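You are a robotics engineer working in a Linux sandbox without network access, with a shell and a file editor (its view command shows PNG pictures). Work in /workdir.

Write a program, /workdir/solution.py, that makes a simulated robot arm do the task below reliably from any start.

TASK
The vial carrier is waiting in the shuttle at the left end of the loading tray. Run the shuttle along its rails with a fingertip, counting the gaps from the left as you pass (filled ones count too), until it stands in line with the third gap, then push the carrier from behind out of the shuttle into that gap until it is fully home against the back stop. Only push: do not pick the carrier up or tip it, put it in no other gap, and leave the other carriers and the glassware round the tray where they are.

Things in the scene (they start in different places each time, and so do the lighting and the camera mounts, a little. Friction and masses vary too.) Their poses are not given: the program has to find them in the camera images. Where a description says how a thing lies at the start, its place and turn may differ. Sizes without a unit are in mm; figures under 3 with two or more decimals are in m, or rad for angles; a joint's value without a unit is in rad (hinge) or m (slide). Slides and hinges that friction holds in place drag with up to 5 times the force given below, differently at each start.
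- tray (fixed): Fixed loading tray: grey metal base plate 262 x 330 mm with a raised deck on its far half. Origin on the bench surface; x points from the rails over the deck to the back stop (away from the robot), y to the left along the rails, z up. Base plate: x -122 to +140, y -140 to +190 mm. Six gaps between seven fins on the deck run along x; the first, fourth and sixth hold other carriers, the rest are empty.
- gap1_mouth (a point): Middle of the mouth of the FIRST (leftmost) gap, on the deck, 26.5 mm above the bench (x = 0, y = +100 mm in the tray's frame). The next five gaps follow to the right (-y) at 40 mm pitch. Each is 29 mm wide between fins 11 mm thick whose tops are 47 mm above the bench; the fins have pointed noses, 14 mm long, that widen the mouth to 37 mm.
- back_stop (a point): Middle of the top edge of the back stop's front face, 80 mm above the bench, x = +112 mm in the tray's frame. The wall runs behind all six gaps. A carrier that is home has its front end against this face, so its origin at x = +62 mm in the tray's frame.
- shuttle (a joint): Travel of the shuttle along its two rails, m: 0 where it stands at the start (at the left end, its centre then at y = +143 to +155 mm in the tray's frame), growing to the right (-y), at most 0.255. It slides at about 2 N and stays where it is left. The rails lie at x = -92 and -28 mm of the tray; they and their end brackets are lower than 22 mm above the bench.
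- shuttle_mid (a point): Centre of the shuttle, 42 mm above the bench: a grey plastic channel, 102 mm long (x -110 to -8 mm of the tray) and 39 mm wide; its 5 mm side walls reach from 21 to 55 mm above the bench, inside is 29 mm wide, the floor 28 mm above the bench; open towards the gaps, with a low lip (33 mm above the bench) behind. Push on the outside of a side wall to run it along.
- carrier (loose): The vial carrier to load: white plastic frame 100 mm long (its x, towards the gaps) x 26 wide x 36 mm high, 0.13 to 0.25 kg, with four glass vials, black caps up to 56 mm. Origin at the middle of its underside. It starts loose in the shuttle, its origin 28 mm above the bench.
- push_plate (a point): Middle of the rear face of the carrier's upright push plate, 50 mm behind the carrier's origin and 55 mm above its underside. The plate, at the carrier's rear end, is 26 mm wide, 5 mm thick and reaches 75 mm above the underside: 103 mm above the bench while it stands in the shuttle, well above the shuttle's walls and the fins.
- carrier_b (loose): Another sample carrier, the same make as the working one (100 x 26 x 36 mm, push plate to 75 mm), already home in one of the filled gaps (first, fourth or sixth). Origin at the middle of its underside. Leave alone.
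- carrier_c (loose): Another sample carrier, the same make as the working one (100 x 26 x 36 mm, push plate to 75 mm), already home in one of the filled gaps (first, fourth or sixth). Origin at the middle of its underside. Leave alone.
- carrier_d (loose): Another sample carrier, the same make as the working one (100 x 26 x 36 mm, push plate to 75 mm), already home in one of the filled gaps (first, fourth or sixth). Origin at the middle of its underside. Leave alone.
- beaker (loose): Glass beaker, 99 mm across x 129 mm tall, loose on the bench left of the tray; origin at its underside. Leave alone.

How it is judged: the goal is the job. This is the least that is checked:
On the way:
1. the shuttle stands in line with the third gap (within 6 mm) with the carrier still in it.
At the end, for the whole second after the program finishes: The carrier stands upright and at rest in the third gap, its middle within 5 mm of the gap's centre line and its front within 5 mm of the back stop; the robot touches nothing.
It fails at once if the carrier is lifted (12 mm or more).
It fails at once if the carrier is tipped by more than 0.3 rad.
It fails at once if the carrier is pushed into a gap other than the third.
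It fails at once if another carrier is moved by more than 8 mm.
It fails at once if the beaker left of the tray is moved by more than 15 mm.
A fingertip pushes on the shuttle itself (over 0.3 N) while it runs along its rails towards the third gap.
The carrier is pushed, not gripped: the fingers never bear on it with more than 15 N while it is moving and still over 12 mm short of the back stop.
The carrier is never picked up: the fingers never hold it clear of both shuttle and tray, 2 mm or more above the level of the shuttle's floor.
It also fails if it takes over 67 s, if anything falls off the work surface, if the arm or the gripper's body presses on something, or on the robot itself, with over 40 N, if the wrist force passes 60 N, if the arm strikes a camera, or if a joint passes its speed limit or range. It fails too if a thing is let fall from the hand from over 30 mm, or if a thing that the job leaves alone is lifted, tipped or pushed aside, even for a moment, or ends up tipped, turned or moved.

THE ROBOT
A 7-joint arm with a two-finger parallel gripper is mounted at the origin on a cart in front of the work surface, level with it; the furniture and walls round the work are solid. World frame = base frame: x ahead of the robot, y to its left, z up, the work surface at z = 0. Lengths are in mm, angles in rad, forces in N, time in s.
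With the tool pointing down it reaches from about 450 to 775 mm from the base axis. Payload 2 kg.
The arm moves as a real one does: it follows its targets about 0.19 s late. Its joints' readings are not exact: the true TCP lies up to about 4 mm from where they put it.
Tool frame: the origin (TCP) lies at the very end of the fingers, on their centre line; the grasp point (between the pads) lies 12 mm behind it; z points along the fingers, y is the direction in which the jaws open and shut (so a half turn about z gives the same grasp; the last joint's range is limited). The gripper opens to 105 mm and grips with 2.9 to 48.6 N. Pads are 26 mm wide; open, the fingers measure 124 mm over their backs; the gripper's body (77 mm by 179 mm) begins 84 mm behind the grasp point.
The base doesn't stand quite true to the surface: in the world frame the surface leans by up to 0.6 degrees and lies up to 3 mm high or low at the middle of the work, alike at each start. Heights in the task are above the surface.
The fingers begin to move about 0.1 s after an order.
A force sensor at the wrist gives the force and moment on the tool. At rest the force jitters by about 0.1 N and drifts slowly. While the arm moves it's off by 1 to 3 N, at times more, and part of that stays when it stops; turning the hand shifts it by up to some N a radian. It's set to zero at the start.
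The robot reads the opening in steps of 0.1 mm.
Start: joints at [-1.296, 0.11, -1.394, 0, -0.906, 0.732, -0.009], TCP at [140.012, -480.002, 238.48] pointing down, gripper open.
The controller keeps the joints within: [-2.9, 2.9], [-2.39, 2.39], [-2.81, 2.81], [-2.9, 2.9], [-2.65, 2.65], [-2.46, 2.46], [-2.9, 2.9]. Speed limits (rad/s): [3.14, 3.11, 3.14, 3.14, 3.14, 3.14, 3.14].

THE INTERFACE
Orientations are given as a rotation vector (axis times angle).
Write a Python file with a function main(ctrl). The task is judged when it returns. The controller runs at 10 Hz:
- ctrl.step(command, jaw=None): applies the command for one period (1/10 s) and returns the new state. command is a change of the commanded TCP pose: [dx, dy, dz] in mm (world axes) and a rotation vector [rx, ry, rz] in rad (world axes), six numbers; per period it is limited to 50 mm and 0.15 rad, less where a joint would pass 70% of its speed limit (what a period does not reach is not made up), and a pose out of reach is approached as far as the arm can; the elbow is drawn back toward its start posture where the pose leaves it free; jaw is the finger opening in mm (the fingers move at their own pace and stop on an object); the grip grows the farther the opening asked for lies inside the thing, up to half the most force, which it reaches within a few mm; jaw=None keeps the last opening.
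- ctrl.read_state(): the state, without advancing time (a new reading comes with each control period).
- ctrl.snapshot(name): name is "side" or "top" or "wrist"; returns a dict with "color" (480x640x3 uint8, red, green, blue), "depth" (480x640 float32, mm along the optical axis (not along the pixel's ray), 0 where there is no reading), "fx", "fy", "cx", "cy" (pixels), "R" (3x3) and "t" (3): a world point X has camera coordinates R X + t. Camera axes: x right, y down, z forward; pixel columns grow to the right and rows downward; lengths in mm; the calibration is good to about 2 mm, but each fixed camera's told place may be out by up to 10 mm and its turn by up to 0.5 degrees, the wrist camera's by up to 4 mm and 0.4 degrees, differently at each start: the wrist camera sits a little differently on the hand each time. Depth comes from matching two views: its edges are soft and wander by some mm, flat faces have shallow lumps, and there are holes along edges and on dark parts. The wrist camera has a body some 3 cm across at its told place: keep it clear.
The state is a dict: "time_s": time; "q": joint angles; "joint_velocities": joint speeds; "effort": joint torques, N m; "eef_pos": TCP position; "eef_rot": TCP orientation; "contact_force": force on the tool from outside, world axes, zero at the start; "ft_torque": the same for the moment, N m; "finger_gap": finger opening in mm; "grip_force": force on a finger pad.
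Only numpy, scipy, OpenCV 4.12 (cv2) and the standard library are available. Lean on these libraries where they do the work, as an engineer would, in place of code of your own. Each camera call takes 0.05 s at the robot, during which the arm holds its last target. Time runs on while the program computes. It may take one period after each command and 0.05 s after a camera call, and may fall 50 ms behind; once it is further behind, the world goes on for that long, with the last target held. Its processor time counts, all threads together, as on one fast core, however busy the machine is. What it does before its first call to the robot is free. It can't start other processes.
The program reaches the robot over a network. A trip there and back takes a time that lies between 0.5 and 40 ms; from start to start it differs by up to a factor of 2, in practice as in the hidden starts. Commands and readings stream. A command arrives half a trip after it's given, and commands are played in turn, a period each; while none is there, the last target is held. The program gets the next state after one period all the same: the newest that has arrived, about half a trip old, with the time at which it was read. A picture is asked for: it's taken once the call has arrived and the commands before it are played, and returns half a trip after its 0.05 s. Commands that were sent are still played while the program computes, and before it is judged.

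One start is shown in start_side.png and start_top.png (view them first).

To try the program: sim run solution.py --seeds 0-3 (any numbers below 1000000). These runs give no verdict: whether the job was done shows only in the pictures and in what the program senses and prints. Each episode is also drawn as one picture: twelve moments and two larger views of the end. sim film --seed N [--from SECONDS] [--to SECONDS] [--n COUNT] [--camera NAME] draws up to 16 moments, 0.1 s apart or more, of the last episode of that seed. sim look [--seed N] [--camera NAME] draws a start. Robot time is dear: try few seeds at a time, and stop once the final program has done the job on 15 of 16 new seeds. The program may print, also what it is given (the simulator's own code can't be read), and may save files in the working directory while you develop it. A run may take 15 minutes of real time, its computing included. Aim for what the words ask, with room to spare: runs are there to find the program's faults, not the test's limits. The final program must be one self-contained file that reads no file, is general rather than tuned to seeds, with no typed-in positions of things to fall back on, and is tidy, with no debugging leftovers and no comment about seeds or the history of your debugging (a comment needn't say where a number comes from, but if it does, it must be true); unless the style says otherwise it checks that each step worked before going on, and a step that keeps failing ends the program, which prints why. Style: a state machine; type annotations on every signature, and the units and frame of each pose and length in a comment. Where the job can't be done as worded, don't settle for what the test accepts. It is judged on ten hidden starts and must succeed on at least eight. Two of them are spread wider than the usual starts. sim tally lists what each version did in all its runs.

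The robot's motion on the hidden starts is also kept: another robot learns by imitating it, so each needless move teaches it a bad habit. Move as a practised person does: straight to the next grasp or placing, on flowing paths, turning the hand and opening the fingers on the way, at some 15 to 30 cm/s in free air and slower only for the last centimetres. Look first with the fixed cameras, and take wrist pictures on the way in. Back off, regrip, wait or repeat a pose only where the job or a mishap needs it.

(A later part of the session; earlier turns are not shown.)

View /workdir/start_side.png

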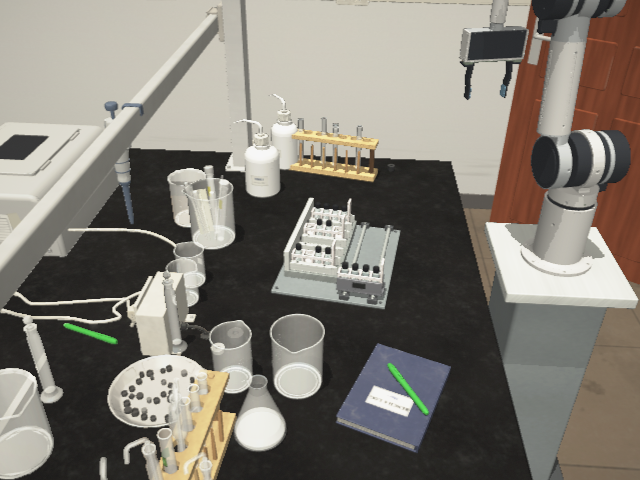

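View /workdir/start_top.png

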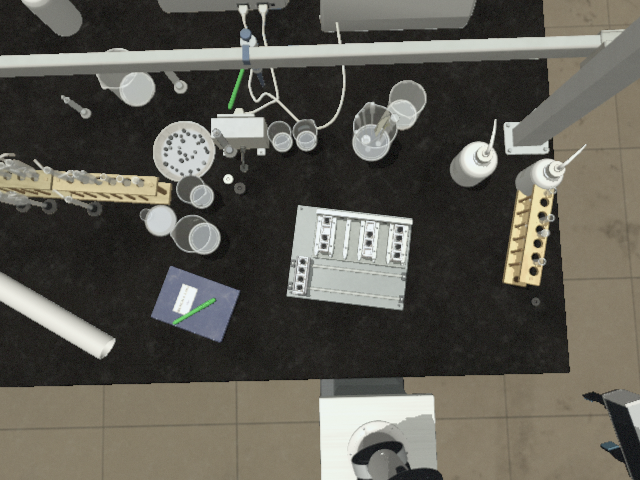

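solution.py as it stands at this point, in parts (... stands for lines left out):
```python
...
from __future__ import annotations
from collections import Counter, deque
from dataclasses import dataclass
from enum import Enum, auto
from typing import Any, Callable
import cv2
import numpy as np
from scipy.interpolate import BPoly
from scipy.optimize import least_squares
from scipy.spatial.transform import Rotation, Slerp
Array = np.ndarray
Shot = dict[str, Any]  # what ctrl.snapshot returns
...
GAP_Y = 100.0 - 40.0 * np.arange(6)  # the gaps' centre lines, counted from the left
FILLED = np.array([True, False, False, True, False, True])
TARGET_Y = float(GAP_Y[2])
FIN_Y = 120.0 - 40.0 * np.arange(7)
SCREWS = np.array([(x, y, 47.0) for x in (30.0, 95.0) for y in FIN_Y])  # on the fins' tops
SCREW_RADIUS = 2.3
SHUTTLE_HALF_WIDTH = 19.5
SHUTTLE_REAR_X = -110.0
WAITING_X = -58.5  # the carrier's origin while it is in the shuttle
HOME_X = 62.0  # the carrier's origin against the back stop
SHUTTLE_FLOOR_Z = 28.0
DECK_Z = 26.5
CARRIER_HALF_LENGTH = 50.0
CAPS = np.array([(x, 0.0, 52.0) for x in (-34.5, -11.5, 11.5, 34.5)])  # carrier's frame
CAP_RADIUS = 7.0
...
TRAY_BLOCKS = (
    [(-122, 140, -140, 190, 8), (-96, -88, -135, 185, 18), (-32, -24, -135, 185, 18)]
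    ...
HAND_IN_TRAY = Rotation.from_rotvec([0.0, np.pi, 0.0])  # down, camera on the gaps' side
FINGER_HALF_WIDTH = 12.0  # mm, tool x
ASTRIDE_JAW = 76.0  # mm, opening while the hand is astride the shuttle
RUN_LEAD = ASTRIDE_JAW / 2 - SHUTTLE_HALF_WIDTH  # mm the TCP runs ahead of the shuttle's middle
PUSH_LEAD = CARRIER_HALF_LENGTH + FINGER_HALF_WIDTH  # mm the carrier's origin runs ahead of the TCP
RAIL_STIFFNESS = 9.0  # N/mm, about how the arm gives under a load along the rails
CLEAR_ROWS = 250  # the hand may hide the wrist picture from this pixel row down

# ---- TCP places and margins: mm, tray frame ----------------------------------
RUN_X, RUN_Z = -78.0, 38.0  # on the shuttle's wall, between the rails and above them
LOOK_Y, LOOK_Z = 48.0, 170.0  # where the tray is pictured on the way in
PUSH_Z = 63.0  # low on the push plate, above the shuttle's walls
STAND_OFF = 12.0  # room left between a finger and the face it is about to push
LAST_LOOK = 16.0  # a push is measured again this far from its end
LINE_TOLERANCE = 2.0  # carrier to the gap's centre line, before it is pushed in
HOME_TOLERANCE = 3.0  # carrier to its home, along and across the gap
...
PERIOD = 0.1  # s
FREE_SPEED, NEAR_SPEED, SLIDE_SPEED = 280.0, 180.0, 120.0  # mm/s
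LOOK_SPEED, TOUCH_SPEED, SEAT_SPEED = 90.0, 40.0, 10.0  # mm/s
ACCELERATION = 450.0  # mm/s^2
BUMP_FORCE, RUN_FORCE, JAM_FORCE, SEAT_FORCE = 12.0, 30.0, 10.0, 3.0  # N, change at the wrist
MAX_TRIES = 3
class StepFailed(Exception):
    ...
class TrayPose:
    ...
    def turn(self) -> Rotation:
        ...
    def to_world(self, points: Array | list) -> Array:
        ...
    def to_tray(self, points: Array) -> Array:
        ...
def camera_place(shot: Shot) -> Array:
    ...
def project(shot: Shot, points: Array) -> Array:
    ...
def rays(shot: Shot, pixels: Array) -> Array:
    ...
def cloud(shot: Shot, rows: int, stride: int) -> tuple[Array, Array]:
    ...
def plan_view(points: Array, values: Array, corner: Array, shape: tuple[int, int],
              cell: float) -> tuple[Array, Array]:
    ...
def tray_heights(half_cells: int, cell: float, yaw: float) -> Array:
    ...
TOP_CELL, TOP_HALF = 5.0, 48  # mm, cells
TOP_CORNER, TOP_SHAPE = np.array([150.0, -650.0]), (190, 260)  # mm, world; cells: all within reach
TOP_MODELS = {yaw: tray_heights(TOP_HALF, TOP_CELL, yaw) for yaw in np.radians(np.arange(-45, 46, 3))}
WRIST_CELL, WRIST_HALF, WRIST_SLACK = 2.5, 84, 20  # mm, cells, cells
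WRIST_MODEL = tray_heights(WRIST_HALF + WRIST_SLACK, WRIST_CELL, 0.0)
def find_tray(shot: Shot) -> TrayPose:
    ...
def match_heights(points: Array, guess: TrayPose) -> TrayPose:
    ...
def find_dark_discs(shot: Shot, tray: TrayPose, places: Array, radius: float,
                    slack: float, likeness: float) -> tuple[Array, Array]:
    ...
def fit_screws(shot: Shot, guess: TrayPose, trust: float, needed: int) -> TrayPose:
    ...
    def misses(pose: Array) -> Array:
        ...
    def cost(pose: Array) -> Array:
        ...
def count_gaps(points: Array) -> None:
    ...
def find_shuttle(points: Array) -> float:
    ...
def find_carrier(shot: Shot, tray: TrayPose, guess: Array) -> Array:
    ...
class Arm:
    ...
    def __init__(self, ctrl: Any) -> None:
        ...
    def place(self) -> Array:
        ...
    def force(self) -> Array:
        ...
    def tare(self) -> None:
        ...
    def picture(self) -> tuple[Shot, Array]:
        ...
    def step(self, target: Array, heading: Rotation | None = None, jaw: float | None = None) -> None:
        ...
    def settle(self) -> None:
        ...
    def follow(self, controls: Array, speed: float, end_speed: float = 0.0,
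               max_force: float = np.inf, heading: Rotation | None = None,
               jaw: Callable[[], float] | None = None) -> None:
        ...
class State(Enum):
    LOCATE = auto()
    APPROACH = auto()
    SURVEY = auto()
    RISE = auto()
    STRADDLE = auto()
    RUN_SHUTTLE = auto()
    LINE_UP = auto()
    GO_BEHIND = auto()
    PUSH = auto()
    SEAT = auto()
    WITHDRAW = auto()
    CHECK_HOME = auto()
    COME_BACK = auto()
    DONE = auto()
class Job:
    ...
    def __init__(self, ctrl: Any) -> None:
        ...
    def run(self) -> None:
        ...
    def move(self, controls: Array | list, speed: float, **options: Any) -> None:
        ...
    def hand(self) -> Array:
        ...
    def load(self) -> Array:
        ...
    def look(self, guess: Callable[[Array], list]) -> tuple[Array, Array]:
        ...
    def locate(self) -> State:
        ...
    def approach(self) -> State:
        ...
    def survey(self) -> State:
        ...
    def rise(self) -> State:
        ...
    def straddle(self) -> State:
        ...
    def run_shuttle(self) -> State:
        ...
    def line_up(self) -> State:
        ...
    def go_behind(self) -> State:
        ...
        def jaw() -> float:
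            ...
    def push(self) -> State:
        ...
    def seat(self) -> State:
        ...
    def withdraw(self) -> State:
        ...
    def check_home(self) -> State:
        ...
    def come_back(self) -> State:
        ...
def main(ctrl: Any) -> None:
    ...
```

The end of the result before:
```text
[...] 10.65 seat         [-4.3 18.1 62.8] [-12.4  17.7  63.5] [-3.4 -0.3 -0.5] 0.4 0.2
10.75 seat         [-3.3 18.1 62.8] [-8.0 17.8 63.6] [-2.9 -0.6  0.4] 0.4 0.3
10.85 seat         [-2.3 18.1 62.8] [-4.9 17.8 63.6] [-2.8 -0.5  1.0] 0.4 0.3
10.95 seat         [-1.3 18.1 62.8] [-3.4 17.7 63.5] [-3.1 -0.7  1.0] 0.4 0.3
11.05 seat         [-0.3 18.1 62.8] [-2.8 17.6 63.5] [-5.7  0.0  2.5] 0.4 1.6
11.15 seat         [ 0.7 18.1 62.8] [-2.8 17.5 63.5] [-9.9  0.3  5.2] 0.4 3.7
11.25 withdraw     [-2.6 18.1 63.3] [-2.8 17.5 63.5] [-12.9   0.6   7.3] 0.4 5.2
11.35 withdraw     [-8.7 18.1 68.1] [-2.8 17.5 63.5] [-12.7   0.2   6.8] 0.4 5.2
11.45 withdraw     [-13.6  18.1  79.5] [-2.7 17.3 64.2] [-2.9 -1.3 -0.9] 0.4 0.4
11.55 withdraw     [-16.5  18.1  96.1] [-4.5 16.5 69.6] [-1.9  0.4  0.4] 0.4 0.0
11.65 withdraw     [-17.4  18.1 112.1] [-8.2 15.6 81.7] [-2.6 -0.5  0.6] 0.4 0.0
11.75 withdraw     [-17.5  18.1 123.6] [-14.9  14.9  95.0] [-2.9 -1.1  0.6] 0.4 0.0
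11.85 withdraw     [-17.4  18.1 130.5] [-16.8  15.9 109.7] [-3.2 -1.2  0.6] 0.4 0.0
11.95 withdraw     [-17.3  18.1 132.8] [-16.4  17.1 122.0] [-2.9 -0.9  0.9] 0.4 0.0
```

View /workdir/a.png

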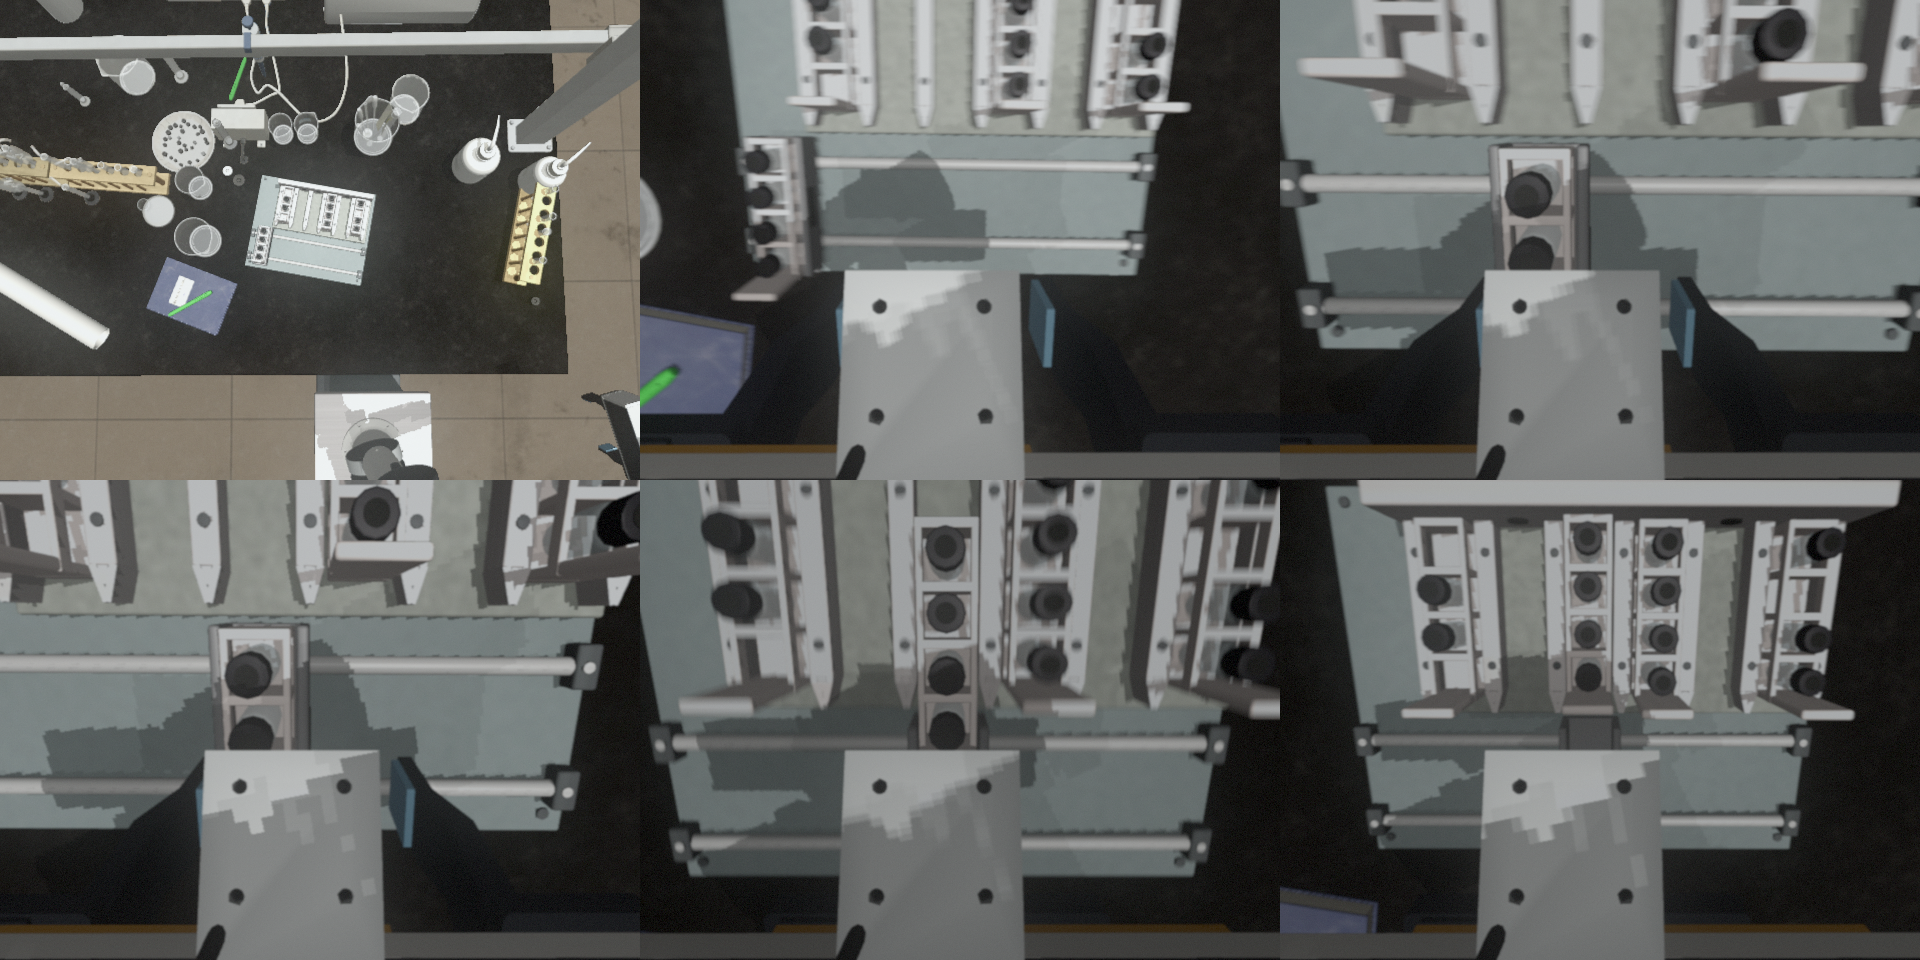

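```bash
cd /workdir; sed -i 's/RUN_X, RUN_Z = -78.0, 38.0/RUN_X, RUN_Z = -78.0, 40.0/' solution.py
cat solution.py > inj.py; cat >> inj.py <<'E'

class Faulty(Job):
    n=0;m=0
    def run_shuttle(self):
        self.n+=1
        if self.n==1:
            self.move([[RUN_X,self.shuttle_y-RUN_LEAD-60,RUN_Z]],60); raise StepFailed('injected')
        print('shuttle at',self.shuttle_y); return super().run_shuttle()
    def seat(self):
        self.m+=1
        if self.m==1: raise StepFailed('injected')
        return super().seat()
def main(ctrl):
    j=Faulty(ctrl); j.run(); a=j.arm
    a.follow(np.array([[430,a.target[1],130.]]),150)
    for x in (380,350,320,290):
        a.follow(np.array([[x,0,63.]]),100); a.settle(); print(x,(a.place-a.target).round(1),np.round(a.state['q'],2))
E
sim run inj.py --seeds 5; cat solution.py
```

```text
seed 5: ran (21.94 s, 0.07 s of it while the program computed)
  peaks (forces smoothed over 0.04 s; joint_speed as a share of its limit): {'wrist_N': 4.94, 'joint_speed': 0.18}
  printed:
    RUN_SHUTTLE: injected; going on with RISE
    shuttle at 89.8194987683682
    Shuttle at the third gap, carrier -0.4 mm from its centre line
    SEAT: injected; going on with WITHDRAW
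    Carrier home in the third gap: -0.0 mm from the back stop, -0.0 mm from the centre line
    380 [ 0.3 -0.3  0.8] [-0.01 -0.07 -1.99 -0.   -0.85  0.38  0.06]
    350 [ 0.5 -0.5  0.6] [-0.01 -0.16 -2.06 -0.   -0.87  0.37  0.06]
    320 [ 0.3 -0.5  0.6] [-0.01 -0.25 -2.13 -0.   -0.9   0.36  0.06]
    290 [ 0.3 -0.5  0.6] [-0.02 -0.34 -2.2  -0.   -0.94  0.35  0.06]
seed 5 drawn, picture: /workdir/pics/film_24_5.png
1 run
"""Load the vial carrier into the third gap of the tray, by pushing only.

The hand points down and keeps one heading, square to the tray. It comes down
astride the shuttle, runs it along with the tip of the left finger, draws back,
shuts, and pushes the carrier home with the edge of the shut fingers.

Units: mm, rad, N, s. Frames:
  world  the robot's base frame.
  tray   origin on the bench under the gaps' mouths; x towards the back stop,
         y to the left along the rails, z up.
  tool   origin at the fingertips (TCP); z along the fingers, y across the jaws.
"""
from __future__ import annotations

from collections import Counter, deque
from dataclasses import dataclass
from enum import Enum, auto
from typing import Any, Callable

import cv2
import numpy as np
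from scipy.interpolate import BPoly
from scipy.optimize import least_squares
from scipy.spatial.transform import Rotation, Slerp

Array = np.ndarray
Shot = dict[str, Any]  # what ctrl.snapshot returns

# ---- The tray and the carrier: mm, tray frame unless noted -------------------
GAP_Y = 100.0 - 40.0 * np.arange(6)  # the gaps' centre lines, counted from the left
FILLED = np.array([True, False, False, True, False, True])
TARGET_Y = float(GAP_Y[2])
FIN_Y = 120.0 - 40.0 * np.arange(7)
SCREWS = np.array([(x, y, 47.0) for x in (30.0, 95.0) for y in FIN_Y])  # on the fins' tops
SCREW_RADIUS = 2.3
SHUTTLE_HALF_WIDTH = 19.5
SHUTTLE_REAR_X = -110.0
WAITING_X = -58.5  # the carrier's origin while it is in the shuttle
HOME_X = 62.0  # the carrier's origin against the back stop
SHUTTLE_FLOOR_Z = 28.0
DECK_Z = 26.5
CARRIER_HALF_LENGTH = 50.0
CAPS = np.array([(x, 0.0, 52.0) for x in (-34.5, -11.5, 11.5, 34.5)])  # carrier's frame
CAP_RADIUS = 7.0
# The loaded tray as depth cameras see it: (x from, x to, y from, y to, top), lowest first.
TRAY_BLOCKS = (
    [(-122, 140, -140, 190, 8), (-96, -88, -135, 185, 18), (-32, -24, -135, 185, 18)]
    + [(-2, 112, -126, 126, DECK_Z)]
    + [(7, 112, y - 5.5, y + 5.5, 47) for y in FIN_Y]
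    + [(12, 112, y - 14, y + 14, 64) for y in GAP_Y[FILLED]]
    + [(-110, -8, 130, 168, 64), (112, 122, -126, 126, 80)]
    + [(10, 17, y - 13, y + 13, 90) for y in GAP_Y[FILLED]]
)

# ---- The hand ----------------------------------------------------------------
HAND_IN_TRAY = Rotation.from_rotvec([0.0, np.pi, 0.0])  # down, camera on the gaps' side
FINGER_HALF_WIDTH = 12.0  # mm, tool x
ASTRIDE_JAW = 76.0  # mm, opening while the hand is astride the shuttle
RUN_LEAD = ASTRIDE_JAW / 2 - SHUTTLE_HALF_WIDTH  # mm the TCP runs ahead of the shuttle's middle
PUSH_LEAD = CARRIER_HALF_LENGTH + FINGER_HALF_WIDTH  # mm the carrier's origin runs ahead of the TCP
RAIL_STIFFNESS = 9.0  # N/mm, about how the arm gives under a load along the rails
CLEAR_ROWS = 250  # the hand may hide the wrist picture from this pixel row down

# ---- TCP places and margins: mm, tray frame ----------------------------------
RUN_X, RUN_Z = -78.0, 40.0  # on the shuttle's wall, between the rails and above them
LOOK_Y, LOOK_Z = 48.0, 170.0  # where the tray is pictured on the way in
PUSH_Z = 63.0  # low on the push plate, above the shuttle's walls
STAND_OFF = 12.0  # room left between a finger and the face it is about to push
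LAST_LOOK = 16.0  # a push is measured again this far from its end
LINE_TOLERANCE = 2.0  # carrier to the gap's centre line, before it is pushed in
HOME_TOLERANCE = 3.0  # carrier to its home, along and across the gap

# ---- Motion ------------------------------------------------------------------
PERIOD = 0.1  # s
FREE_SPEED, NEAR_SPEED, SLIDE_SPEED = 280.0, 180.0, 120.0  # mm/s
LOOK_SPEED, TOUCH_SPEED, SEAT_SPEED = 90.0, 40.0, 10.0  # mm/s
ACCELERATION = 450.0  # mm/s^2
BUMP_FORCE, RUN_FORCE, JAM_FORCE, SEAT_FORCE = 12.0, 30.0, 10.0, 3.0  # N, change at the wrist
MAX_TRIES = 3


class StepFailed(Exception):
    """A step's check did not hold; the text says why."""


@dataclass(frozen=True)
class TrayPose:
    """The tray's frame in the world."""

    origin: Array  # mm, world
    yaw: float  # rad, about world z

    @property
    def turn(self) -> Rotation:
        return Rotation.from_rotvec([0.0, 0.0, self.yaw])

    def to_world(self, points: Array | list) -> Array:
        """Points (mm, tray) -> points (mm, world)."""
        return np.asarray(points) @ self.turn.as_matrix().T + self.origin

    def to_tray(self, points: Array) -> Array:
        """Points (mm, world) -> points (mm, tray)."""
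        return (points - self.origin) @ self.turn.as_matrix()


# ---- Seeing ------------------------------------------------------------------
def camera_place(shot: Shot) -> Array:
    """The camera's centre (mm, world)."""
    return -shot["R"].T @ shot["t"]


def project(shot: Shot, points: Array) -> Array:
    """Points (mm, world) -> pixels (column, row)."""
    local = points @ shot["R"].T + shot["t"]
    return local[..., :2] / local[..., 2:] * [shot["fx"], shot["fy"]] + [shot["cx"], shot["cy"]]


def rays(shot: Shot, pixels: Array) -> Array:
    """Pixels (column, row) -> their rays (world), scaled to one mm of depth."""
    flat = (pixels - [shot["cx"], shot["cy"]]) / [shot["fx"], shot["fy"]]
    return np.column_stack([flat, np.ones(len(flat))]) @ shot["R"]


def cloud(shot: Shot, rows: int, stride: int) -> tuple[Array, Array]:
    """Points (mm, world) and their brightness, from the picture's first `rows` rows."""
    row, column = (stride * index for index in np.nonzero(shot["depth"][:rows:stride, ::stride]))
    reach = rays(shot, np.column_stack([column, row])) * shot["depth"][row, column, None]
    return camera_place(shot) + reach, shot["color"][row, column, 1]


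def plan_view(points: Array, values: Array, corner: Array, shape: tuple[int, int],
              cell: float) -> tuple[Array, Array]:
    """Mean value in each cell of an x-y grid, and which cells were seen.

    points, corner and cell are in mm, in any one frame.
    """
    index = np.floor((points[:, :2] - corner) / cell).astype(int)
    inside = np.all((index >= 0) & (index < shape), axis=1)
    flat = np.ravel_multi_index(index[inside].T, shape)
    count = np.bincount(flat, minlength=shape[0] * shape[1])
    mean = np.bincount(flat, values[inside], count.size) / np.maximum(count, 1)
    return mean.reshape(shape).astype(np.float32), (count > 0).reshape(shape).astype(np.float32)


def tray_heights(half_cells: int, cell: float, yaw: float) -> Array:
    """Heights (mm) of the tray turned by yaw (rad), on a grid of `cell` mm about its origin."""
    along, across = (np.mgrid[-half_cells:half_cells, -half_cells:half_cells] + 0.5) * cell
    x = along * np.cos(yaw) + across * np.sin(yaw)
    y = across * np.cos(yaw) - along * np.sin(yaw)
    heights = np.zeros(x.shape, np.float32)
    for x0, x1, y0, y1, top in TRAY_BLOCKS:
        heights[(x >= x0) & (x <= x1) & (y >= y0) & (y <= y1)] = top
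    return cv2.GaussianBlur(heights, (0, 0), 1.0)


TOP_CELL, TOP_HALF = 5.0, 48  # mm, cells
TOP_CORNER, TOP_SHAPE = np.array([150.0, -650.0]), (190, 260)  # mm, world; cells: all within reach
TOP_MODELS = {yaw: tray_heights(TOP_HALF, TOP_CELL, yaw) for yaw in np.radians(np.arange(-45, 46, 3))}
WRIST_CELL, WRIST_HALF, WRIST_SLACK = 2.5, 84, 20  # mm, cells, cells
WRIST_MODEL = tray_heights(WRIST_HALF + WRIST_SLACK, WRIST_CELL, 0.0)


def find_tray(shot: Shot) -> TrayPose:
    """The tray to a centimetre or two, by its heights and its bright plate in the top picture."""
    points, brightness = cloud(shot, rows=480, stride=1)
    low = np.abs(points[:, 2]) < 150.0
    heights, _ = plan_view(points[low], points[low, 2], TOP_CORNER, TOP_SHAPE, TOP_CELL)
    light, _ = plan_view(points[low], brightness[low], TOP_CORNER, TOP_SHAPE, TOP_CELL)
    matches = []
    for yaw, model in TOP_MODELS.items():
        scores = (cv2.matchTemplate(heights, model, cv2.TM_CCOEFF_NORMED)
                  + cv2.matchTemplate(light, np.minimum(model, 8.0), cv2.TM_CCOEFF_NORMED)) / 2
        _, score, _, (column, row) = cv2.minMaxLoc(scores)
        matches.append((score, yaw, row, column))
    score, yaw, row, column = max(matches)
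    if score < 0.55:
        raise StepFailed(f"no tray in the top picture (best match {score:.2f})")
    place = TOP_CORNER + (np.array([row, column]) + TOP_HALF) * TOP_CELL
    return TrayPose(np.append(place, 0.0), yaw)


def match_heights(points: Array, guess: TrayPose) -> TrayPose:
    """The tray to a few mm, from wrist depth points (mm, world).

    The whole row of filled and empty gaps is matched, which settles which gap is which.
    """
    corner, shape = np.full(2, -WRIST_HALF * WRIST_CELL), (2 * WRIST_HALF, 2 * WRIST_HALF)
    matches = []
    for turn in np.radians(np.arange(-4.5, 4.6, 1.5)):
        trial = TrayPose(guess.origin, guess.yaw + turn)
        local = trial.to_tray(points)
        heights, seen = plan_view(local, local[:, 2], corner, shape, WRIST_CELL)
        errors = cv2.matchTemplate(WRIST_MODEL, heights, cv2.TM_SQDIFF, mask=seen)
        error, _, (column, row), _ = cv2.minMaxLoc(errors / max(seen.sum(), 1.0))
        shift = (WRIST_SLACK - np.array([row, column])) * WRIST_CELL
        matches.append((error, TrayPose(trial.to_world([*shift, 0.0]), trial.yaw)))
    return min(matches, key=lambda match: match[0])[1]


def find_dark_discs(shot: Shot, tray: TrayPose, places: Array, radius: float,
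                    slack: float, likeness: float) -> tuple[Array, Array]:
    """Look in a wrist picture for a level dark disc within `slack` of each of `places`.

    places (tray frame), radius and slack are in mm; likeness is the least correlation accepted.
    Returns which were found, and their pixels.
    """
    cell = radius / 12  # mm
    rim, reach = 19, round(slack / cell)  # cells
    disc = np.clip((np.hypot(*np.mgrid[-rim:rim + 1, -rim:rim + 1]) - 12) / 2 + 0.5, 0, 1)
    x, y = np.mgrid[-rim - reach:rim + reach + 1, -rim - reach:rim + reach + 1] * cell
    patch = np.stack([x, y, np.zeros_like(x)], axis=-1)
    grey = cv2.cvtColor(shot["color"][:CLEAR_ROWS], cv2.COLOR_RGB2GRAY)
    shade = np.log(grey.astype(np.float32) + 10.0)
    found, pixels = [], []
    for index, place in enumerate(places):
        lookup = project(shot, tray.to_world(place + patch)).astype(np.float32)
        view = cv2.remap(shade, lookup, None, cv2.INTER_LINEAR, borderMode=cv2.BORDER_REPLICATE)
        scores = cv2.matchTemplate(view, disc.astype(np.float32), cv2.TM_CCOEFF_NORMED)
        _, score, _, (column, row) = cv2.minMaxLoc(scores)
        outline = lookup[row + rim - 12:row + rim + 13, column + rim - 12:column + rim + 13]
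        if score > likeness and np.all((outline >= 0) & (outline < grey.shape[::-1])):
            found.append(index)
            pixels.append(lookup[row + rim, column + rim])
    return np.array(found, int), np.array(pixels, float).reshape(-1, 2)


def fit_screws(shot: Shot, guess: TrayPose, trust: float, needed: int) -> TrayPose:
    """The tray to under a mm, from the screw heads on the fins in a wrist picture.

    trust is about how far the guess may be out (mm); `needed` screws must agree.
    """
    found, pixels = find_dark_discs(shot, guess, SCREWS, SCREW_RADIUS, slack=2.2 * trust, likeness=0.68)
    if len(found) < needed:
        raise StepFailed(f"only {len(found)} of the fins' screws seen")
    start = np.append(guess.origin, guess.yaw)
    spread = trust * np.array([2.0, 2.0, 1.0, 0.005])  # mm, mm, mm, rad

    def misses(pose: Array) -> Array:
        return project(shot, TrayPose(pose[:3], pose[3]).to_world(SCREWS[found])) - pixels

    def cost(pose: Array) -> Array:
        return np.append(misses(pose), (pose - start) / spread)

    pose = start
    for loss in ("soft_l1", "cauchy"):
        pose = least_squares(cost, pose, loss=loss, x_scale=spread).x
    agreeing = np.sum(np.linalg.norm(misses(pose), axis=1) < 4.0)  # pixels: allows for motion blur
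    if agreeing < max(needed, len(found) / 2):
        raise StepFailed("the screws seen do not fit the tray")
    return TrayPose(pose[:3], pose[3])


def count_gaps(points: Array) -> None:
    """Check from depth points (mm, tray) that, from the left, the right gaps are filled and empty."""
    x, y, z = points.T
    for number, (gap_y, filled) in enumerate(zip(GAP_Y, FILLED), start=1):
        heights = z[(x > 20) & (x < 100) & (np.abs(y - gap_y) < 9)]
        if len(heights) < 10 or (np.percentile(heights, 75) > 47) != filled:
            raise StepFailed(f"gap {number} does not look {'filled' if filled else 'empty'}")


def find_shuttle(points: Array) -> float:
    """The y (mm, tray) of the loaded shuttle, from depth points (mm, tray) on its right wall."""
    x, y, z = points.T
    over_rails = (x > -95) & (x < -15) & (y > -140) & (y < 190)
    on_carrier = y[over_rails & (z > 58) & (z < 90)]
    if len(on_carrier) < 40:
        raise StepFailed("no carrier seen in the shuttle")
    on_wall = y[over_rails & (z > 28) & (z < 50) & (y < np.median(on_carrier))]
    if len(on_wall) < 20:
        raise StepFailed("the shuttle's wall is not seen")
    return float(np.median(on_wall)) + SHUTTLE_HALF_WIDTH


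def find_carrier(shot: Shot, tray: TrayPose, guess: Array) -> Array:
    """The carrier's origin (mm, tray) near a guess of it, from its caps in a wrist picture."""
    caps = guess + CAPS
    found, pixels = find_dark_discs(shot, tray, caps, CAP_RADIUS, slack=10.0, likeness=0.58)
    if len(CAPS) - 1 not in found:  # without the front cap, the row could be matched one cap out
        raise StepFailed("the carrier is not where the finger should have brought it")
    eye = tray.to_tray(camera_place(shot))
    sight = tray.turn.inv().apply(rays(shot, pixels))
    seen = eye + sight * ((caps[found, 2] - eye[2]) / sight[:, 2])[:, None]
    return np.median(seen - CAPS[found], axis=0)


# ---- Moving ------------------------------------------------------------------
class Arm:
    """Streams smooth TCP paths to the controller and watches the wrist force."""

    def __init__(self, ctrl: Any) -> None:
        self.ctrl = ctrl
        self.state = ctrl.read_state()
        self.target = self.place.copy()  # commanded TCP: mm, world
        self.heading = Rotation.from_rotvec(self.state["eef_rot"])  # commanded: tool -> world
        self.speed = 0.0  # commanded, mm/s
        self.forces = deque([self.state["contact_force"]], maxlen=3)  # N, world
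        self.zero = self.forces[0]  # N, world
        eye = camera_place(ctrl.snapshot("wrist"))
        self.eye_offset = self.heading.inv().apply(eye - self.place)  # mm, tool

    @property
    def place(self) -> Array:
        """The measured TCP (mm, world)."""
        return np.asarray(self.state["eef_pos"])

    @property
    def force(self) -> Array:
        """The force on the tool since the last tare (N, world)."""
        return self.forces[-1] - self.zero

    def tare(self) -> None:
        """Take the latest readings as no force."""
        self.zero = np.mean(self.forces, axis=0)

    def picture(self) -> tuple[Shot, Array]:
        """A wrist picture, and where the TCP was as it was taken (mm, world)."""
        shot = self.ctrl.snapshot("wrist")
        return shot, camera_place(shot) - self.heading.apply(self.eye_offset)

    def step(self, target: Array, heading: Rotation | None = None, jaw: float | None = None) -> None:
        """One period towards a TCP place (mm, world), heading (tool -> world) and opening (mm)."""
        heading = self.heading if heading is None else heading
        turn = (heading * self.heading.inv()).as_rotvec()
        self.state = self.ctrl.step(np.concatenate([target - self.target, turn]), jaw)
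        self.speed = float(np.linalg.norm(target - self.target)) / PERIOD
        self.target, self.heading = target, heading
        self.forces.append(self.state["contact_force"])

    def settle(self) -> None:
        """Hold the target until the arm has caught up with it."""
        for _ in range(8):
            before = self.place
            self.step(self.target)
            if np.linalg.norm(self.place - before) < 0.6:
                return

    def follow(self, controls: Array, speed: float, end_speed: float = 0.0,
               max_force: float = np.inf, heading: Rotation | None = None,
               jaw: Callable[[], float] | None = None) -> None:
        """Follow the Bezier curve from the present target through `controls` (mm, world).

        Speeds are in mm/s. The hand turns to `heading` (tool -> world) on the way, and `jaw`
        gives the opening (mm) at each period. Yields and fails above `max_force` (N).
        """
        curve = BPoly(np.vstack([self.target, controls])[:, None], [0.0, 1.0])(np.linspace(0, 1, 200))
        way = np.append(0.0, np.cumsum(np.linalg.norm(np.diff(curve, axis=0), axis=1)))  # mm
        if way[-1] < 0.05:
            return
        rising = self.speed ** 2 + 2 * ACCELERATION * way
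        falling = end_speed ** 2 + 2 * ACCELERATION * (way[-1] - way)
        pace = np.minimum(np.sqrt(np.minimum(rising, falling)), speed)  # mm/s
        clock = np.append(0.0, np.cumsum(2 * np.diff(way) / (pace[:-1] + pace[1:])))  # s
        ticks = np.linspace(0.0, clock[-1], max(1, round(clock[-1] / PERIOD)) + 1)[1:]
        ends = Rotation.concatenate([self.heading, self.heading if heading is None else heading])
        turned_share = np.interp(ticks / clock[-1], [0.0, 0.9], [0.0, 1.0])
        turned_share = (1 - np.cos(np.pi * turned_share)) / 2
        headings = Slerp([0.0, 1.0], ends)(turned_share)
        targets = np.column_stack([np.interp(ticks, clock, axis) for axis in curve.T])
        for target, turned in zip(targets, headings):
            self.step(target, turned, None if jaw is None else jaw())
            load = float(np.linalg.norm(self.force))
            if load > max_force:
                self.step(self.place + 2.0 * self.force / load)
                self.settle()
                raise StepFailed(f"the hand met {load:.0f} N")
        self.speed = end_speed


# ---- The job -----------------------------------------------------------------
class State(Enum):
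    LOCATE = auto()
    APPROACH = auto()
    SURVEY = auto()
    RISE = auto()
    STRADDLE = auto()
    RUN_SHUTTLE = auto()
    LINE_UP = auto()
    GO_BEHIND = auto()
    PUSH = auto()
    SEAT = auto()
    WITHDRAW = auto()
    CHECK_HOME = auto()
    COME_BACK = auto()
    DONE = auto()


class Job:
    """The state machine: each state acts, checks its result and names the next state."""

    def __init__(self, ctrl: Any) -> None:
        self.ctrl = ctrl
        self.arm = Arm(ctrl)
        self.tray: TrayPose
        self.shuttle_y: float  # the shuttle's middle before it is run: mm, tray
        self.side = 1.0  # the finger that bears on the shuttle: +1 left, -1 right
        self.lane_y: float  # the TCP's y that is in line with the carrier: mm, tray
        self.pushed_to: Array  # the commanded TCP as the last push ended: mm, tray

    def run(self) -> None:
        """Step through the states; one that fails is taken up again, up to MAX_TRIES times."""
        steps = {  # state: (its action, where to take up again if it fails)
            State.LOCATE: (self.locate, State.LOCATE),
            State.APPROACH: (self.approach, State.RISE),
            State.SURVEY: (self.survey, State.SURVEY),
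            State.RISE: (self.rise, State.RISE),
            State.STRADDLE: (self.straddle, State.RISE),
            State.RUN_SHUTTLE: (self.run_shuttle, State.RISE),
            State.LINE_UP: (self.line_up, State.LINE_UP),
            State.GO_BEHIND: (self.go_behind, State.GO_BEHIND),
            State.PUSH: (self.push, State.PUSH),
            State.SEAT: (self.seat, State.WITHDRAW),
            State.WITHDRAW: (self.withdraw, State.WITHDRAW),
            State.CHECK_HOME: (self.check_home, State.COME_BACK),
            State.COME_BACK: (self.come_back, State.COME_BACK),
        }
        state, failures = State.LOCATE, Counter()
        while state is not State.DONE:
            action, retry = steps[state]
            try:
                state = action()
            except StepFailed as why:
                failures[state] += 1
                if failures[state] >= MAX_TRIES:
                    print(f"Giving up in {state.name}: {why}")
                    return
                print(f"{state.name}: {why}; going on with {retry.name}")
                self.arm.settle()
                state = retry

    def move(self, controls: Array | list, speed: float, **options: Any) -> None:
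        """Arm.follow, with the control points in the tray's frame (mm)."""
        self.arm.follow(self.tray.to_world(controls), speed, **options)

    def hand(self) -> Array:
        """The commanded TCP (mm, tray)."""
        return self.tray.to_tray(self.arm.target)

    def load(self) -> Array:
        """The force on the tool (N, tray)."""
        return self.tray.turn.inv().apply(self.arm.force)

    def look(self, guess: Callable[[Array], list]) -> tuple[Array, Array]:
        """The TCP and the carrier's origin (mm, tray), from one wrist picture of tray and carrier.

        `guess` gives the carrier's likely origin for a TCP place (both mm, tray).
        """
        shot, tcp = self.arm.picture()
        self.tray = fit_screws(shot, self.tray, trust=2.5, needed=2)
        tcp = self.tray.to_tray(tcp)
        return tcp, find_carrier(shot, self.tray, np.array(guess(tcp)))

    def locate(self) -> State:
        """Find the tray with the top camera."""
        self.tray = find_tray(self.ctrl.snapshot("top"))
        return State.APPROACH

    def approach(self) -> State:
        """Swing round the base and arrive over the rails, travelling along them."""
        start = self.arm.target  # mm, world
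        end = self.tray.to_world([RUN_X, LOOK_Y, LOOK_Z])
        arc = 0.38 * np.linalg.norm(end - start)  # mm, length of the curve's end tangents
        round_base = np.array([-start[1], start[0], 0.0]) / np.hypot(*start[:2])
        run_in = self.tray.to_world([RUN_X, LOOK_Y - arc, LOOK_Z + 20.0])
        self.arm.follow(np.array([start + arc * round_base, run_in, end]), FREE_SPEED, end_speed=LOOK_SPEED,
                        heading=self.tray.turn * HAND_IN_TRAY, jaw=lambda: ASTRIDE_JAW)
        return State.SURVEY

    def survey(self) -> State:
        """Fix the tray, its gaps and the shuttle with a wrist picture taken in passing."""
        shot, _ = self.arm.picture()
        points, _ = cloud(shot, CLEAR_ROWS, stride=2)
        points = points[np.abs(points[:, 2]) < 115.0]  # mm, world: neither the hand nor the floor
        tray = fit_screws(shot, match_heights(points, self.tray), trust=3.5, needed=3)
        count_gaps(tray.to_tray(points))
        self.tray, self.shuttle_y = tray, find_shuttle(tray.to_tray(points))
        return State.STRADDLE

    def rise(self) -> State:
        """After a mishap at the shuttle: let go of it and go back up for another look."""
        x, y, z = self.hand()
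        free_y = y + self.side * STAND_OFF / 2
        self.move([[x, free_y, z], [x, free_y, LOOK_Z], [x, free_y, LOOK_Z], [RUN_X, LOOK_Y, LOOK_Z]], NEAR_SPEED)
        self.arm.settle()
        return State.SURVEY

    def straddle(self) -> State:
        """Arc over the carrier and down, the left fingertip just left of the shuttle."""
        y = self.shuttle_y - RUN_LEAD + STAND_OFF
        self.arm.tare()
        self.move([[RUN_X, y, LOOK_Z], [RUN_X, y, LOOK_Z - 30.0], [RUN_X, y, RUN_Z]], NEAR_SPEED,
                  max_force=BUMP_FORCE, heading=self.tray.turn * HAND_IN_TRAY)
        return State.RUN_SHUTTLE

    def run_shuttle(self) -> State:
        """Touch the shuttle's left wall and run it past the first two gaps."""
        touching_y = self.shuttle_y - RUN_LEAD - 4.0
        self.arm.tare()
        self.move([[RUN_X, touching_y, RUN_Z]], TOUCH_SPEED, end_speed=TOUCH_SPEED, max_force=RUN_FORCE)
        self.move([[RUN_X, min(touching_y, TARGET_Y - RUN_LEAD + LAST_LOOK), RUN_Z]], SLIDE_SPEED,
                  end_speed=TOUCH_SPEED, max_force=RUN_FORCE)
        self.side = 1.0
        return State.LINE_UP

    def line_up(self) -> State:
        """Measure what is left to the third gap, run that, and check by looking again."""
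        for _ in range(MAX_TRIES):
            tcp, carrier = self.look(lambda tcp: [WAITING_X, tcp[1] + self.side * RUN_LEAD, SHUTTLE_FLOOR_Z])
            miss = carrier[1] - TARGET_Y
            at_rest = self.arm.speed == 0.0
            if at_rest and abs(miss) <= LINE_TOLERANCE:
                print(f"Shuttle at the third gap, carrier {miss:+.1f} mm from its centre line")
                self.lane_y = tcp[1] + self.side * RUN_LEAD
                return State.GO_BEHIND
            side = 1.0 if miss > 0 else -1.0  # past the gap, the other finger brings it back
            play = (self.side - side) * RUN_LEAD  # mm of free travel from one finger to the other
            x, y, z = self.hand()
            give = abs(tcp[1] - y) if at_rest else abs(self.load()[1]) / RAIL_STIFFNESS  # mm
            self.side = side
            self.move([[x, tcp[1] - miss + play - side * give, z]], TOUCH_SPEED, max_force=RUN_FORCE)
            self.arm.settle()
        raise StepFailed(f"the carrier was still {miss:+.1f} mm out of line")

    def go_behind(self) -> State:
        """Draw back off the shuttle and shut the fingers behind the push plate."""
        clear_x = SHUTTLE_REAR_X - FINGER_HALF_WIDTH  # TCP x at which the fingers clear the carrier

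        def jaw() -> float:
            """Shut as the target clears the carrier: the fingers take longer to close than the arm lags."""
            following = np.linalg.norm(self.arm.place - self.arm.target) < 35.0  # mm
            return 0.0 if following and self.hand()[0] < clear_x else ASTRIDE_JAW

        self.move([[self.hand()[0], self.lane_y, RUN_Z + 10.0], [clear_x - STAND_OFF, self.lane_y, PUSH_Z]],
                  NEAR_SPEED, max_force=RUN_FORCE, jaw=jaw)
        for _ in range(15):
            shutting = self.arm.state["finger_gap"] < 55.0  # mm: shut well before they reach the plate
            if shutting and self.tray.to_tray(self.arm.place)[0] < clear_x:
                return State.PUSH
            self.arm.step(self.arm.target, jaw=jaw())
        raise StepFailed("the fingers did not get behind the carrier and shut")

    def push(self) -> State:
        """Ease the carrier in between the fins' noses, then slide it nearly home."""
        entered_x = max(self.hand()[0], WAITING_X - PUSH_LEAD + 25.0)
        self.arm.tare()
        self.move([[entered_x, self.lane_y, PUSH_Z]], TOUCH_SPEED, end_speed=TOUCH_SPEED, max_force=JAM_FORCE)
        self.move([[max(entered_x, HOME_X - PUSH_LEAD - LAST_LOOK), self.lane_y, PUSH_Z]], SLIDE_SPEED,
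                  end_speed=TOUCH_SPEED, max_force=JAM_FORCE)
        return State.SEAT

    def seat(self) -> State:
        """Measure what is left to the back stop, and creep the end of it until the stop is felt."""
        tcp, carrier = self.look(lambda tcp: [tcp[0] + PUSH_LEAD, TARGET_Y, DECK_Z])
        home_x = tcp[0] + HOME_X - carrier[0]  # the TCP's x with the carrier home
        _, y, z = self.hand()
        self.move([[home_x - 2.0, y, z]], TOUCH_SPEED, end_speed=SEAT_SPEED, max_force=JAM_FORCE)
        self.arm.tare()
        while -self.load()[0] < SEAT_FORCE or self.hand()[0] < home_x:
            if self.hand()[0] > home_x + 7.0:
                raise StepFailed("no back stop felt")
            self.arm.step(self.tray.to_world(self.hand() + [SEAT_SPEED * PERIOD, 0.0, 0.0]))
        return State.WITHDRAW

    def withdraw(self) -> State:
        """Back off the push plate and up, clear of everything."""
        self.pushed_to = self.hand()
        self.move(self.pushed_to + [[-20.0, 0.0, 0.0], [-18.0, 0.0, 70.0]], NEAR_SPEED)
        return State.CHECK_HOME

    def check_home(self) -> State:
        """Check that the carrier stands home in the third gap."""
        _, carrier = self.look(lambda _: [HOME_X, TARGET_Y, DECK_Z])
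        short, aside = HOME_X - carrier[0], carrier[1] - TARGET_Y
        place = f"{short:+.1f} mm from the back stop, {aside:+.1f} mm from the centre line"
        if max(abs(short), abs(aside)) > HOME_TOLERANCE:
            raise StepFailed(f"the carrier is {place}")
        print(f"Carrier home in the third gap: {place}")
        return State.DONE

    def come_back(self) -> State:
        """The carrier was not seen home: go down behind its push plate again."""
        self.arm.tare()
        self.move(self.pushed_to + [[-25.0, 0.0, 0.0], [-6.0, 0.0, 0.0]], SLIDE_SPEED, max_force=BUMP_FORCE)
        return State.SEAT


def main(ctrl: Any) -> None:
    Job(ctrl).run()
```

View /workdir/pics/film_24_5.png

```bash
cd /workdir; cat > edit4.py <<'E'
s=open('solution.py').read()
def rep(a,b):
    global s
    assert s.count(a)==1,a
    s=s.replace(a,b)
rep('''    cell = radius / 12  # mm
    rim, reach = 19, round(slack / cell)  # cells
    disc = np.clip((np.hypot(*np.mgrid[-rim:rim + 1, -rim:rim + 1]) - 12) / 2 + 0.5, 0, 1)
''','''    core, rim = 12, 19  # cells: half sizes of the disc and of the template round it
    cell = radius / core  # mm
    reach = round(slack / cell)  # cells
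    disc = np.clip((np.hypot(*np.mgrid[-rim:rim + 1, -rim:rim + 1]) - core) / 2 + 0.5, 0, 1)
''')
rep('''        outline = lookup[row + rim - 12:row + rim + 13, column + rim - 12:column + rim + 13]
        if score > likeness and np.all((outline >= 0) & (outline < grey.shape[::-1])):
''','''        true_peak = 0 < min(row, column) and max(row, column) < 2 * reach  # not on the window's edge
        outline = lookup[row + rim - core:row + rim + core + 1, column + rim - core:column + rim + core + 1]
        in_view = np.all((outline >= 0) & (outline < grey.shape[::-1]))
        if score > likeness and true_peak and in_view:
''')
rep('''    return np.median(seen - CAPS[found], axis=0)''','''    origins = seen - CAPS[found]
    agreeing = np.linalg.norm(origins - origins[-1], axis=1) < 3.0  # mm from what the front cap says
    if agreeing.sum() < len(found) / 2:
        raise StepFailed("the caps seen do not fit the carrier")
    return origins[agreeing].mean(axis=0)''')
rep('"""The tray to under a mm, from','"""The tray to a mm or two, from')
rep("# mm, world; cells: all within reach","# mm, world; cells: the area searched")
rep("self.step(self.place + 2.0 * self.force / load)","self.step(self.place + 2.0 * self.force / load)  # 2 mm back from the contact")
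rep("# TCP x at which the fingers clear the carrier","# mm, tray: TCP x that clears the carrier")
rep("        y = self.shuttle_y - RUN_LEAD + STAND_OFF\n","        y = self.shuttle_y - RUN_LEAD + STAND_OFF  # mm, tray\n")
rep("self.shuttle_y - RUN_LEAD - 4.0\n","self.shuttle_y - RUN_LEAD - 4.0  # mm, tray\n")
rep("        free_y = y + self.side * STAND_OFF / 2\n","        free_y = y + self.side * STAND_OFF / 2  # mm, tray\n")
rep("            miss = carrier[1] - TARGET_Y\n","            miss = carrier[1] - TARGET_Y  # mm, tray\n")
rep("PUSH_LEAD + 25.0)\n","PUSH_LEAD + 25.0)  # mm, tray\n")
rep("# the TCP's x with the carrier home","# mm, tray: the TCP's x with the carrier home")
rep("carrier[1] - TARGET_Y\n        place","carrier[1] - TARGET_Y  # mm, tray\n        place")
rep("        end = self.tray.to_world([RUN_X, LOOK_Y, LOOK_Z])\n","        end = self.tray.to_world([RUN_X, LOOK_Y, LOOK_Z])  # mm, world\n")
rep("LOOK_Z + 20.0])\n","LOOK_Z + 20.0])  # mm, world\n")
rep("    low = np.abs(points[:, 2]) < 150.0\n","    low = np.abs(points[:, 2]) < 150.0  # mm, world: neither the shelf nor the floor\n")
rep("    eye = tray.to_tray(camera_place(shot))\n","    eye = tray.to_tray(camera_place(shot))  # mm, tray\n")
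rep("    origins = seen - CAPS[found]\n","    origins = seen - CAPS[found]  # mm, tray\n")
rep("# carrier's frame\n","# from its origin, front last\n")
rep("""            State.APPROACH: (self.approach, State.RISE),""","""            State.APPROACH: (self.approach, State.APPROACH),""")
open('solution.py','w').write(s)
E
python3 edit4.py; awk 'length>115' solution.py
sed -n '/^class Faulty/,/^def main/p' inj.py > t.txt; sed -i 's/if self.n==1:/if False:/' t.txt; (cat solution.py; echo; cat t.txt; echo "    Faulty(ctrl).run()") > inj.py; sim run inj.py --seeds 5; sed -i 's/(w==.survey.)/&/' sc.py; python3 sc.py | cut -c1-150
```

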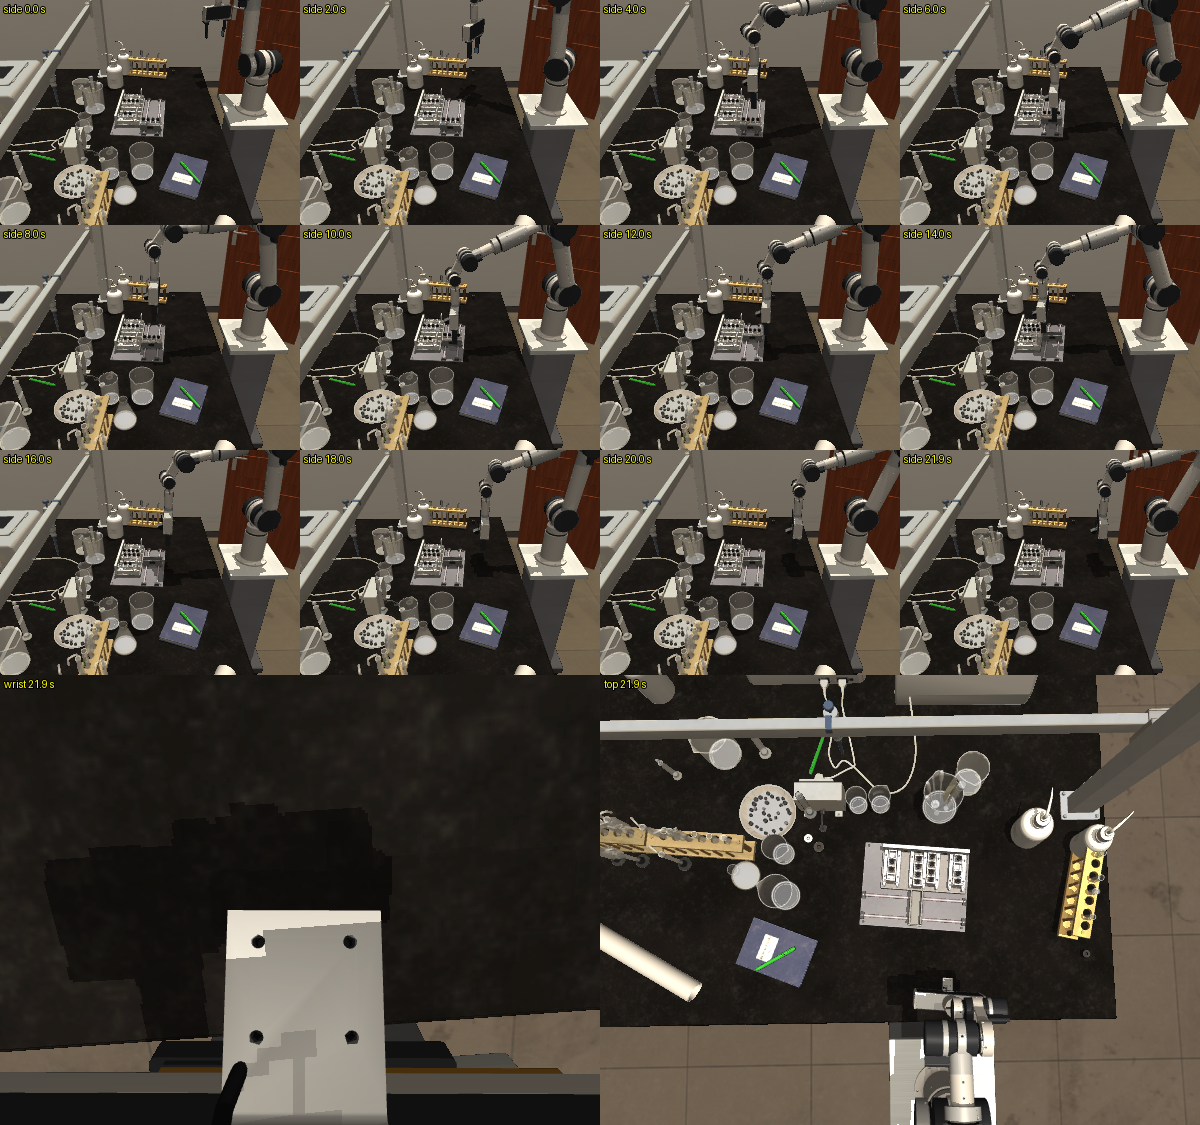

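```text
seed 5: ran (15.3 s, 0.07 s of it while the program computed)
  peaks (forces smoothed over 0.04 s; joint_speed as a share of its limit): {'wrist_N': 29.99, 'joint_speed': 0.18}
  printed:
    shuttle at 148.23622703064638
    Shuttle at the third gap, carrier -0.4 mm from its centre line
    SEAT: injected; going on with WITHDRAW
    CHECK_HOME: the carrier is not where the finger should have brought it; going on with COME_BACK
    Carrier home in the third gap: -0.4 mm from the back stop, -1.3 mm from the centre line
seed 5 drawn, picture: /workdir/pics/film_25_5.png
1 run
data/r_121790.pkl
  survey top err [ 0.71 -7.48 -4.55] -0.4 match err [-1.89 -2.53 -4.55] 1.1 5 [83. 29. 29. 79. 29. 83.] 142.8 964
   line_up 5 [-0.87 -0.87 -0.29] [0.54 0.55 0.69 0.84] [3] [-58.5] [49.16]
   line_up 5 [ 0.3  -0.    0.47] [0.54 0.55 0.69 0.84] [3] [-58.5] [19.64]
   seat 10 [-0.06  0.53 -0.45] [0.69 0.85 0.89 0.84] [1 2 3] [30.37 31.54 31.54] [18.83 19.42 19.42]
   check_home 11 [ 0.35  0.47 -0.26] [0.82 0.89 0.91 0.84] [0 1 2 3] [62.   62.   63.17 62.58] [19.42 19.42 19.42 19.42]
data/r_135332.pkl
  survey top err [ 0.52 -2.5  -4.82] 0.6 match err [-1.98 -2.53 -4.82] 0.6 5 [76. 28. 27. 82. 28. 81.] 142.7 994
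   line_up 5 [-1.23  2.98 -0.33] [0.49 0.51 0.69 0.81] [3] [-57.92] [58.09]
   line_up 5 [ 0.28 -1.27  0.54] [0.5  0.52 0.7  0.8 ] [3] [-57.92] [19.62]
   seat 10 [-1.17  0.49 -0.22] [0.72 0.89 0.88 0.81] [1 2 3] [31.12 33.45 32.28] [20. 20. 20.]
   check_home 12 [ 1.83  0.15 -1.66] [0.89 0.9  0.89 0.82] [0 1 2 3] [62.   62.   63.17 62.  ] [20. 20. 20. 20.]
data/r_141265.pkl
  survey top err [-10.4    7.65  -5.66] -0.7 match err [-0.49  0.03 -5.66] -0.7 6 [81. 27. 27. 82. 27. 78.] 148.2 999
   line_up 4 [-0.7  -0.87  0.34] [0.43 0.46 0.67 0.85] [3] [-56.75] [51.75]
   line_up 5 [ 0.3  -0.02  0.22] [0.44 0.47 0.68 0.85] [3] [-56.75] [20.43]
   seat 10 [ 0.02  0.5  -0.21] [0.67 0.91 0.91 0.83] [1 2 3] [35.1  36.26 35.1 ] [20.58 21.17 20.58]
   check_home 11 [ 0.23  0.41 -0.19] [0.89 0.94 0.9  0.83] [0 1 2 3] [62.   62.   62.58 62.  ] [21.17 21.17 21.17 21.17]
data/r_145379.pkl
  survey top err [ 9.94 11.35 -4.9 ] -1.4 match err [-2.79  1.65 -4.9 ] -1.4 6 [80. 27. 27. 79. 28. 82.] 154.6 702
   line_up 4 [-0.06 -1.14 -0.25] [0.49 0.51 0.7  0.85] [3] [-57.33] [48.12]
   line_up 5 [ 0.32 -0.06  0.33] [0.51 0.52 0.71 0.85] [3] [-57.33] [21.26]
   seat 10 [-0.22  0.7  -0.41] [0.71 0.93 0.84 0.85] [1 2 3] [32.52 33.68 33.1 ] [20.58 20.58 21.17]
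   check_home 12 [ 0.1   0.54 -0.52] [0.95 0.94 0.91 0.86] [0 1 2 3] [62.   61.42 63.17 62.58] [20.58 20.58 21.17 21.17]
```

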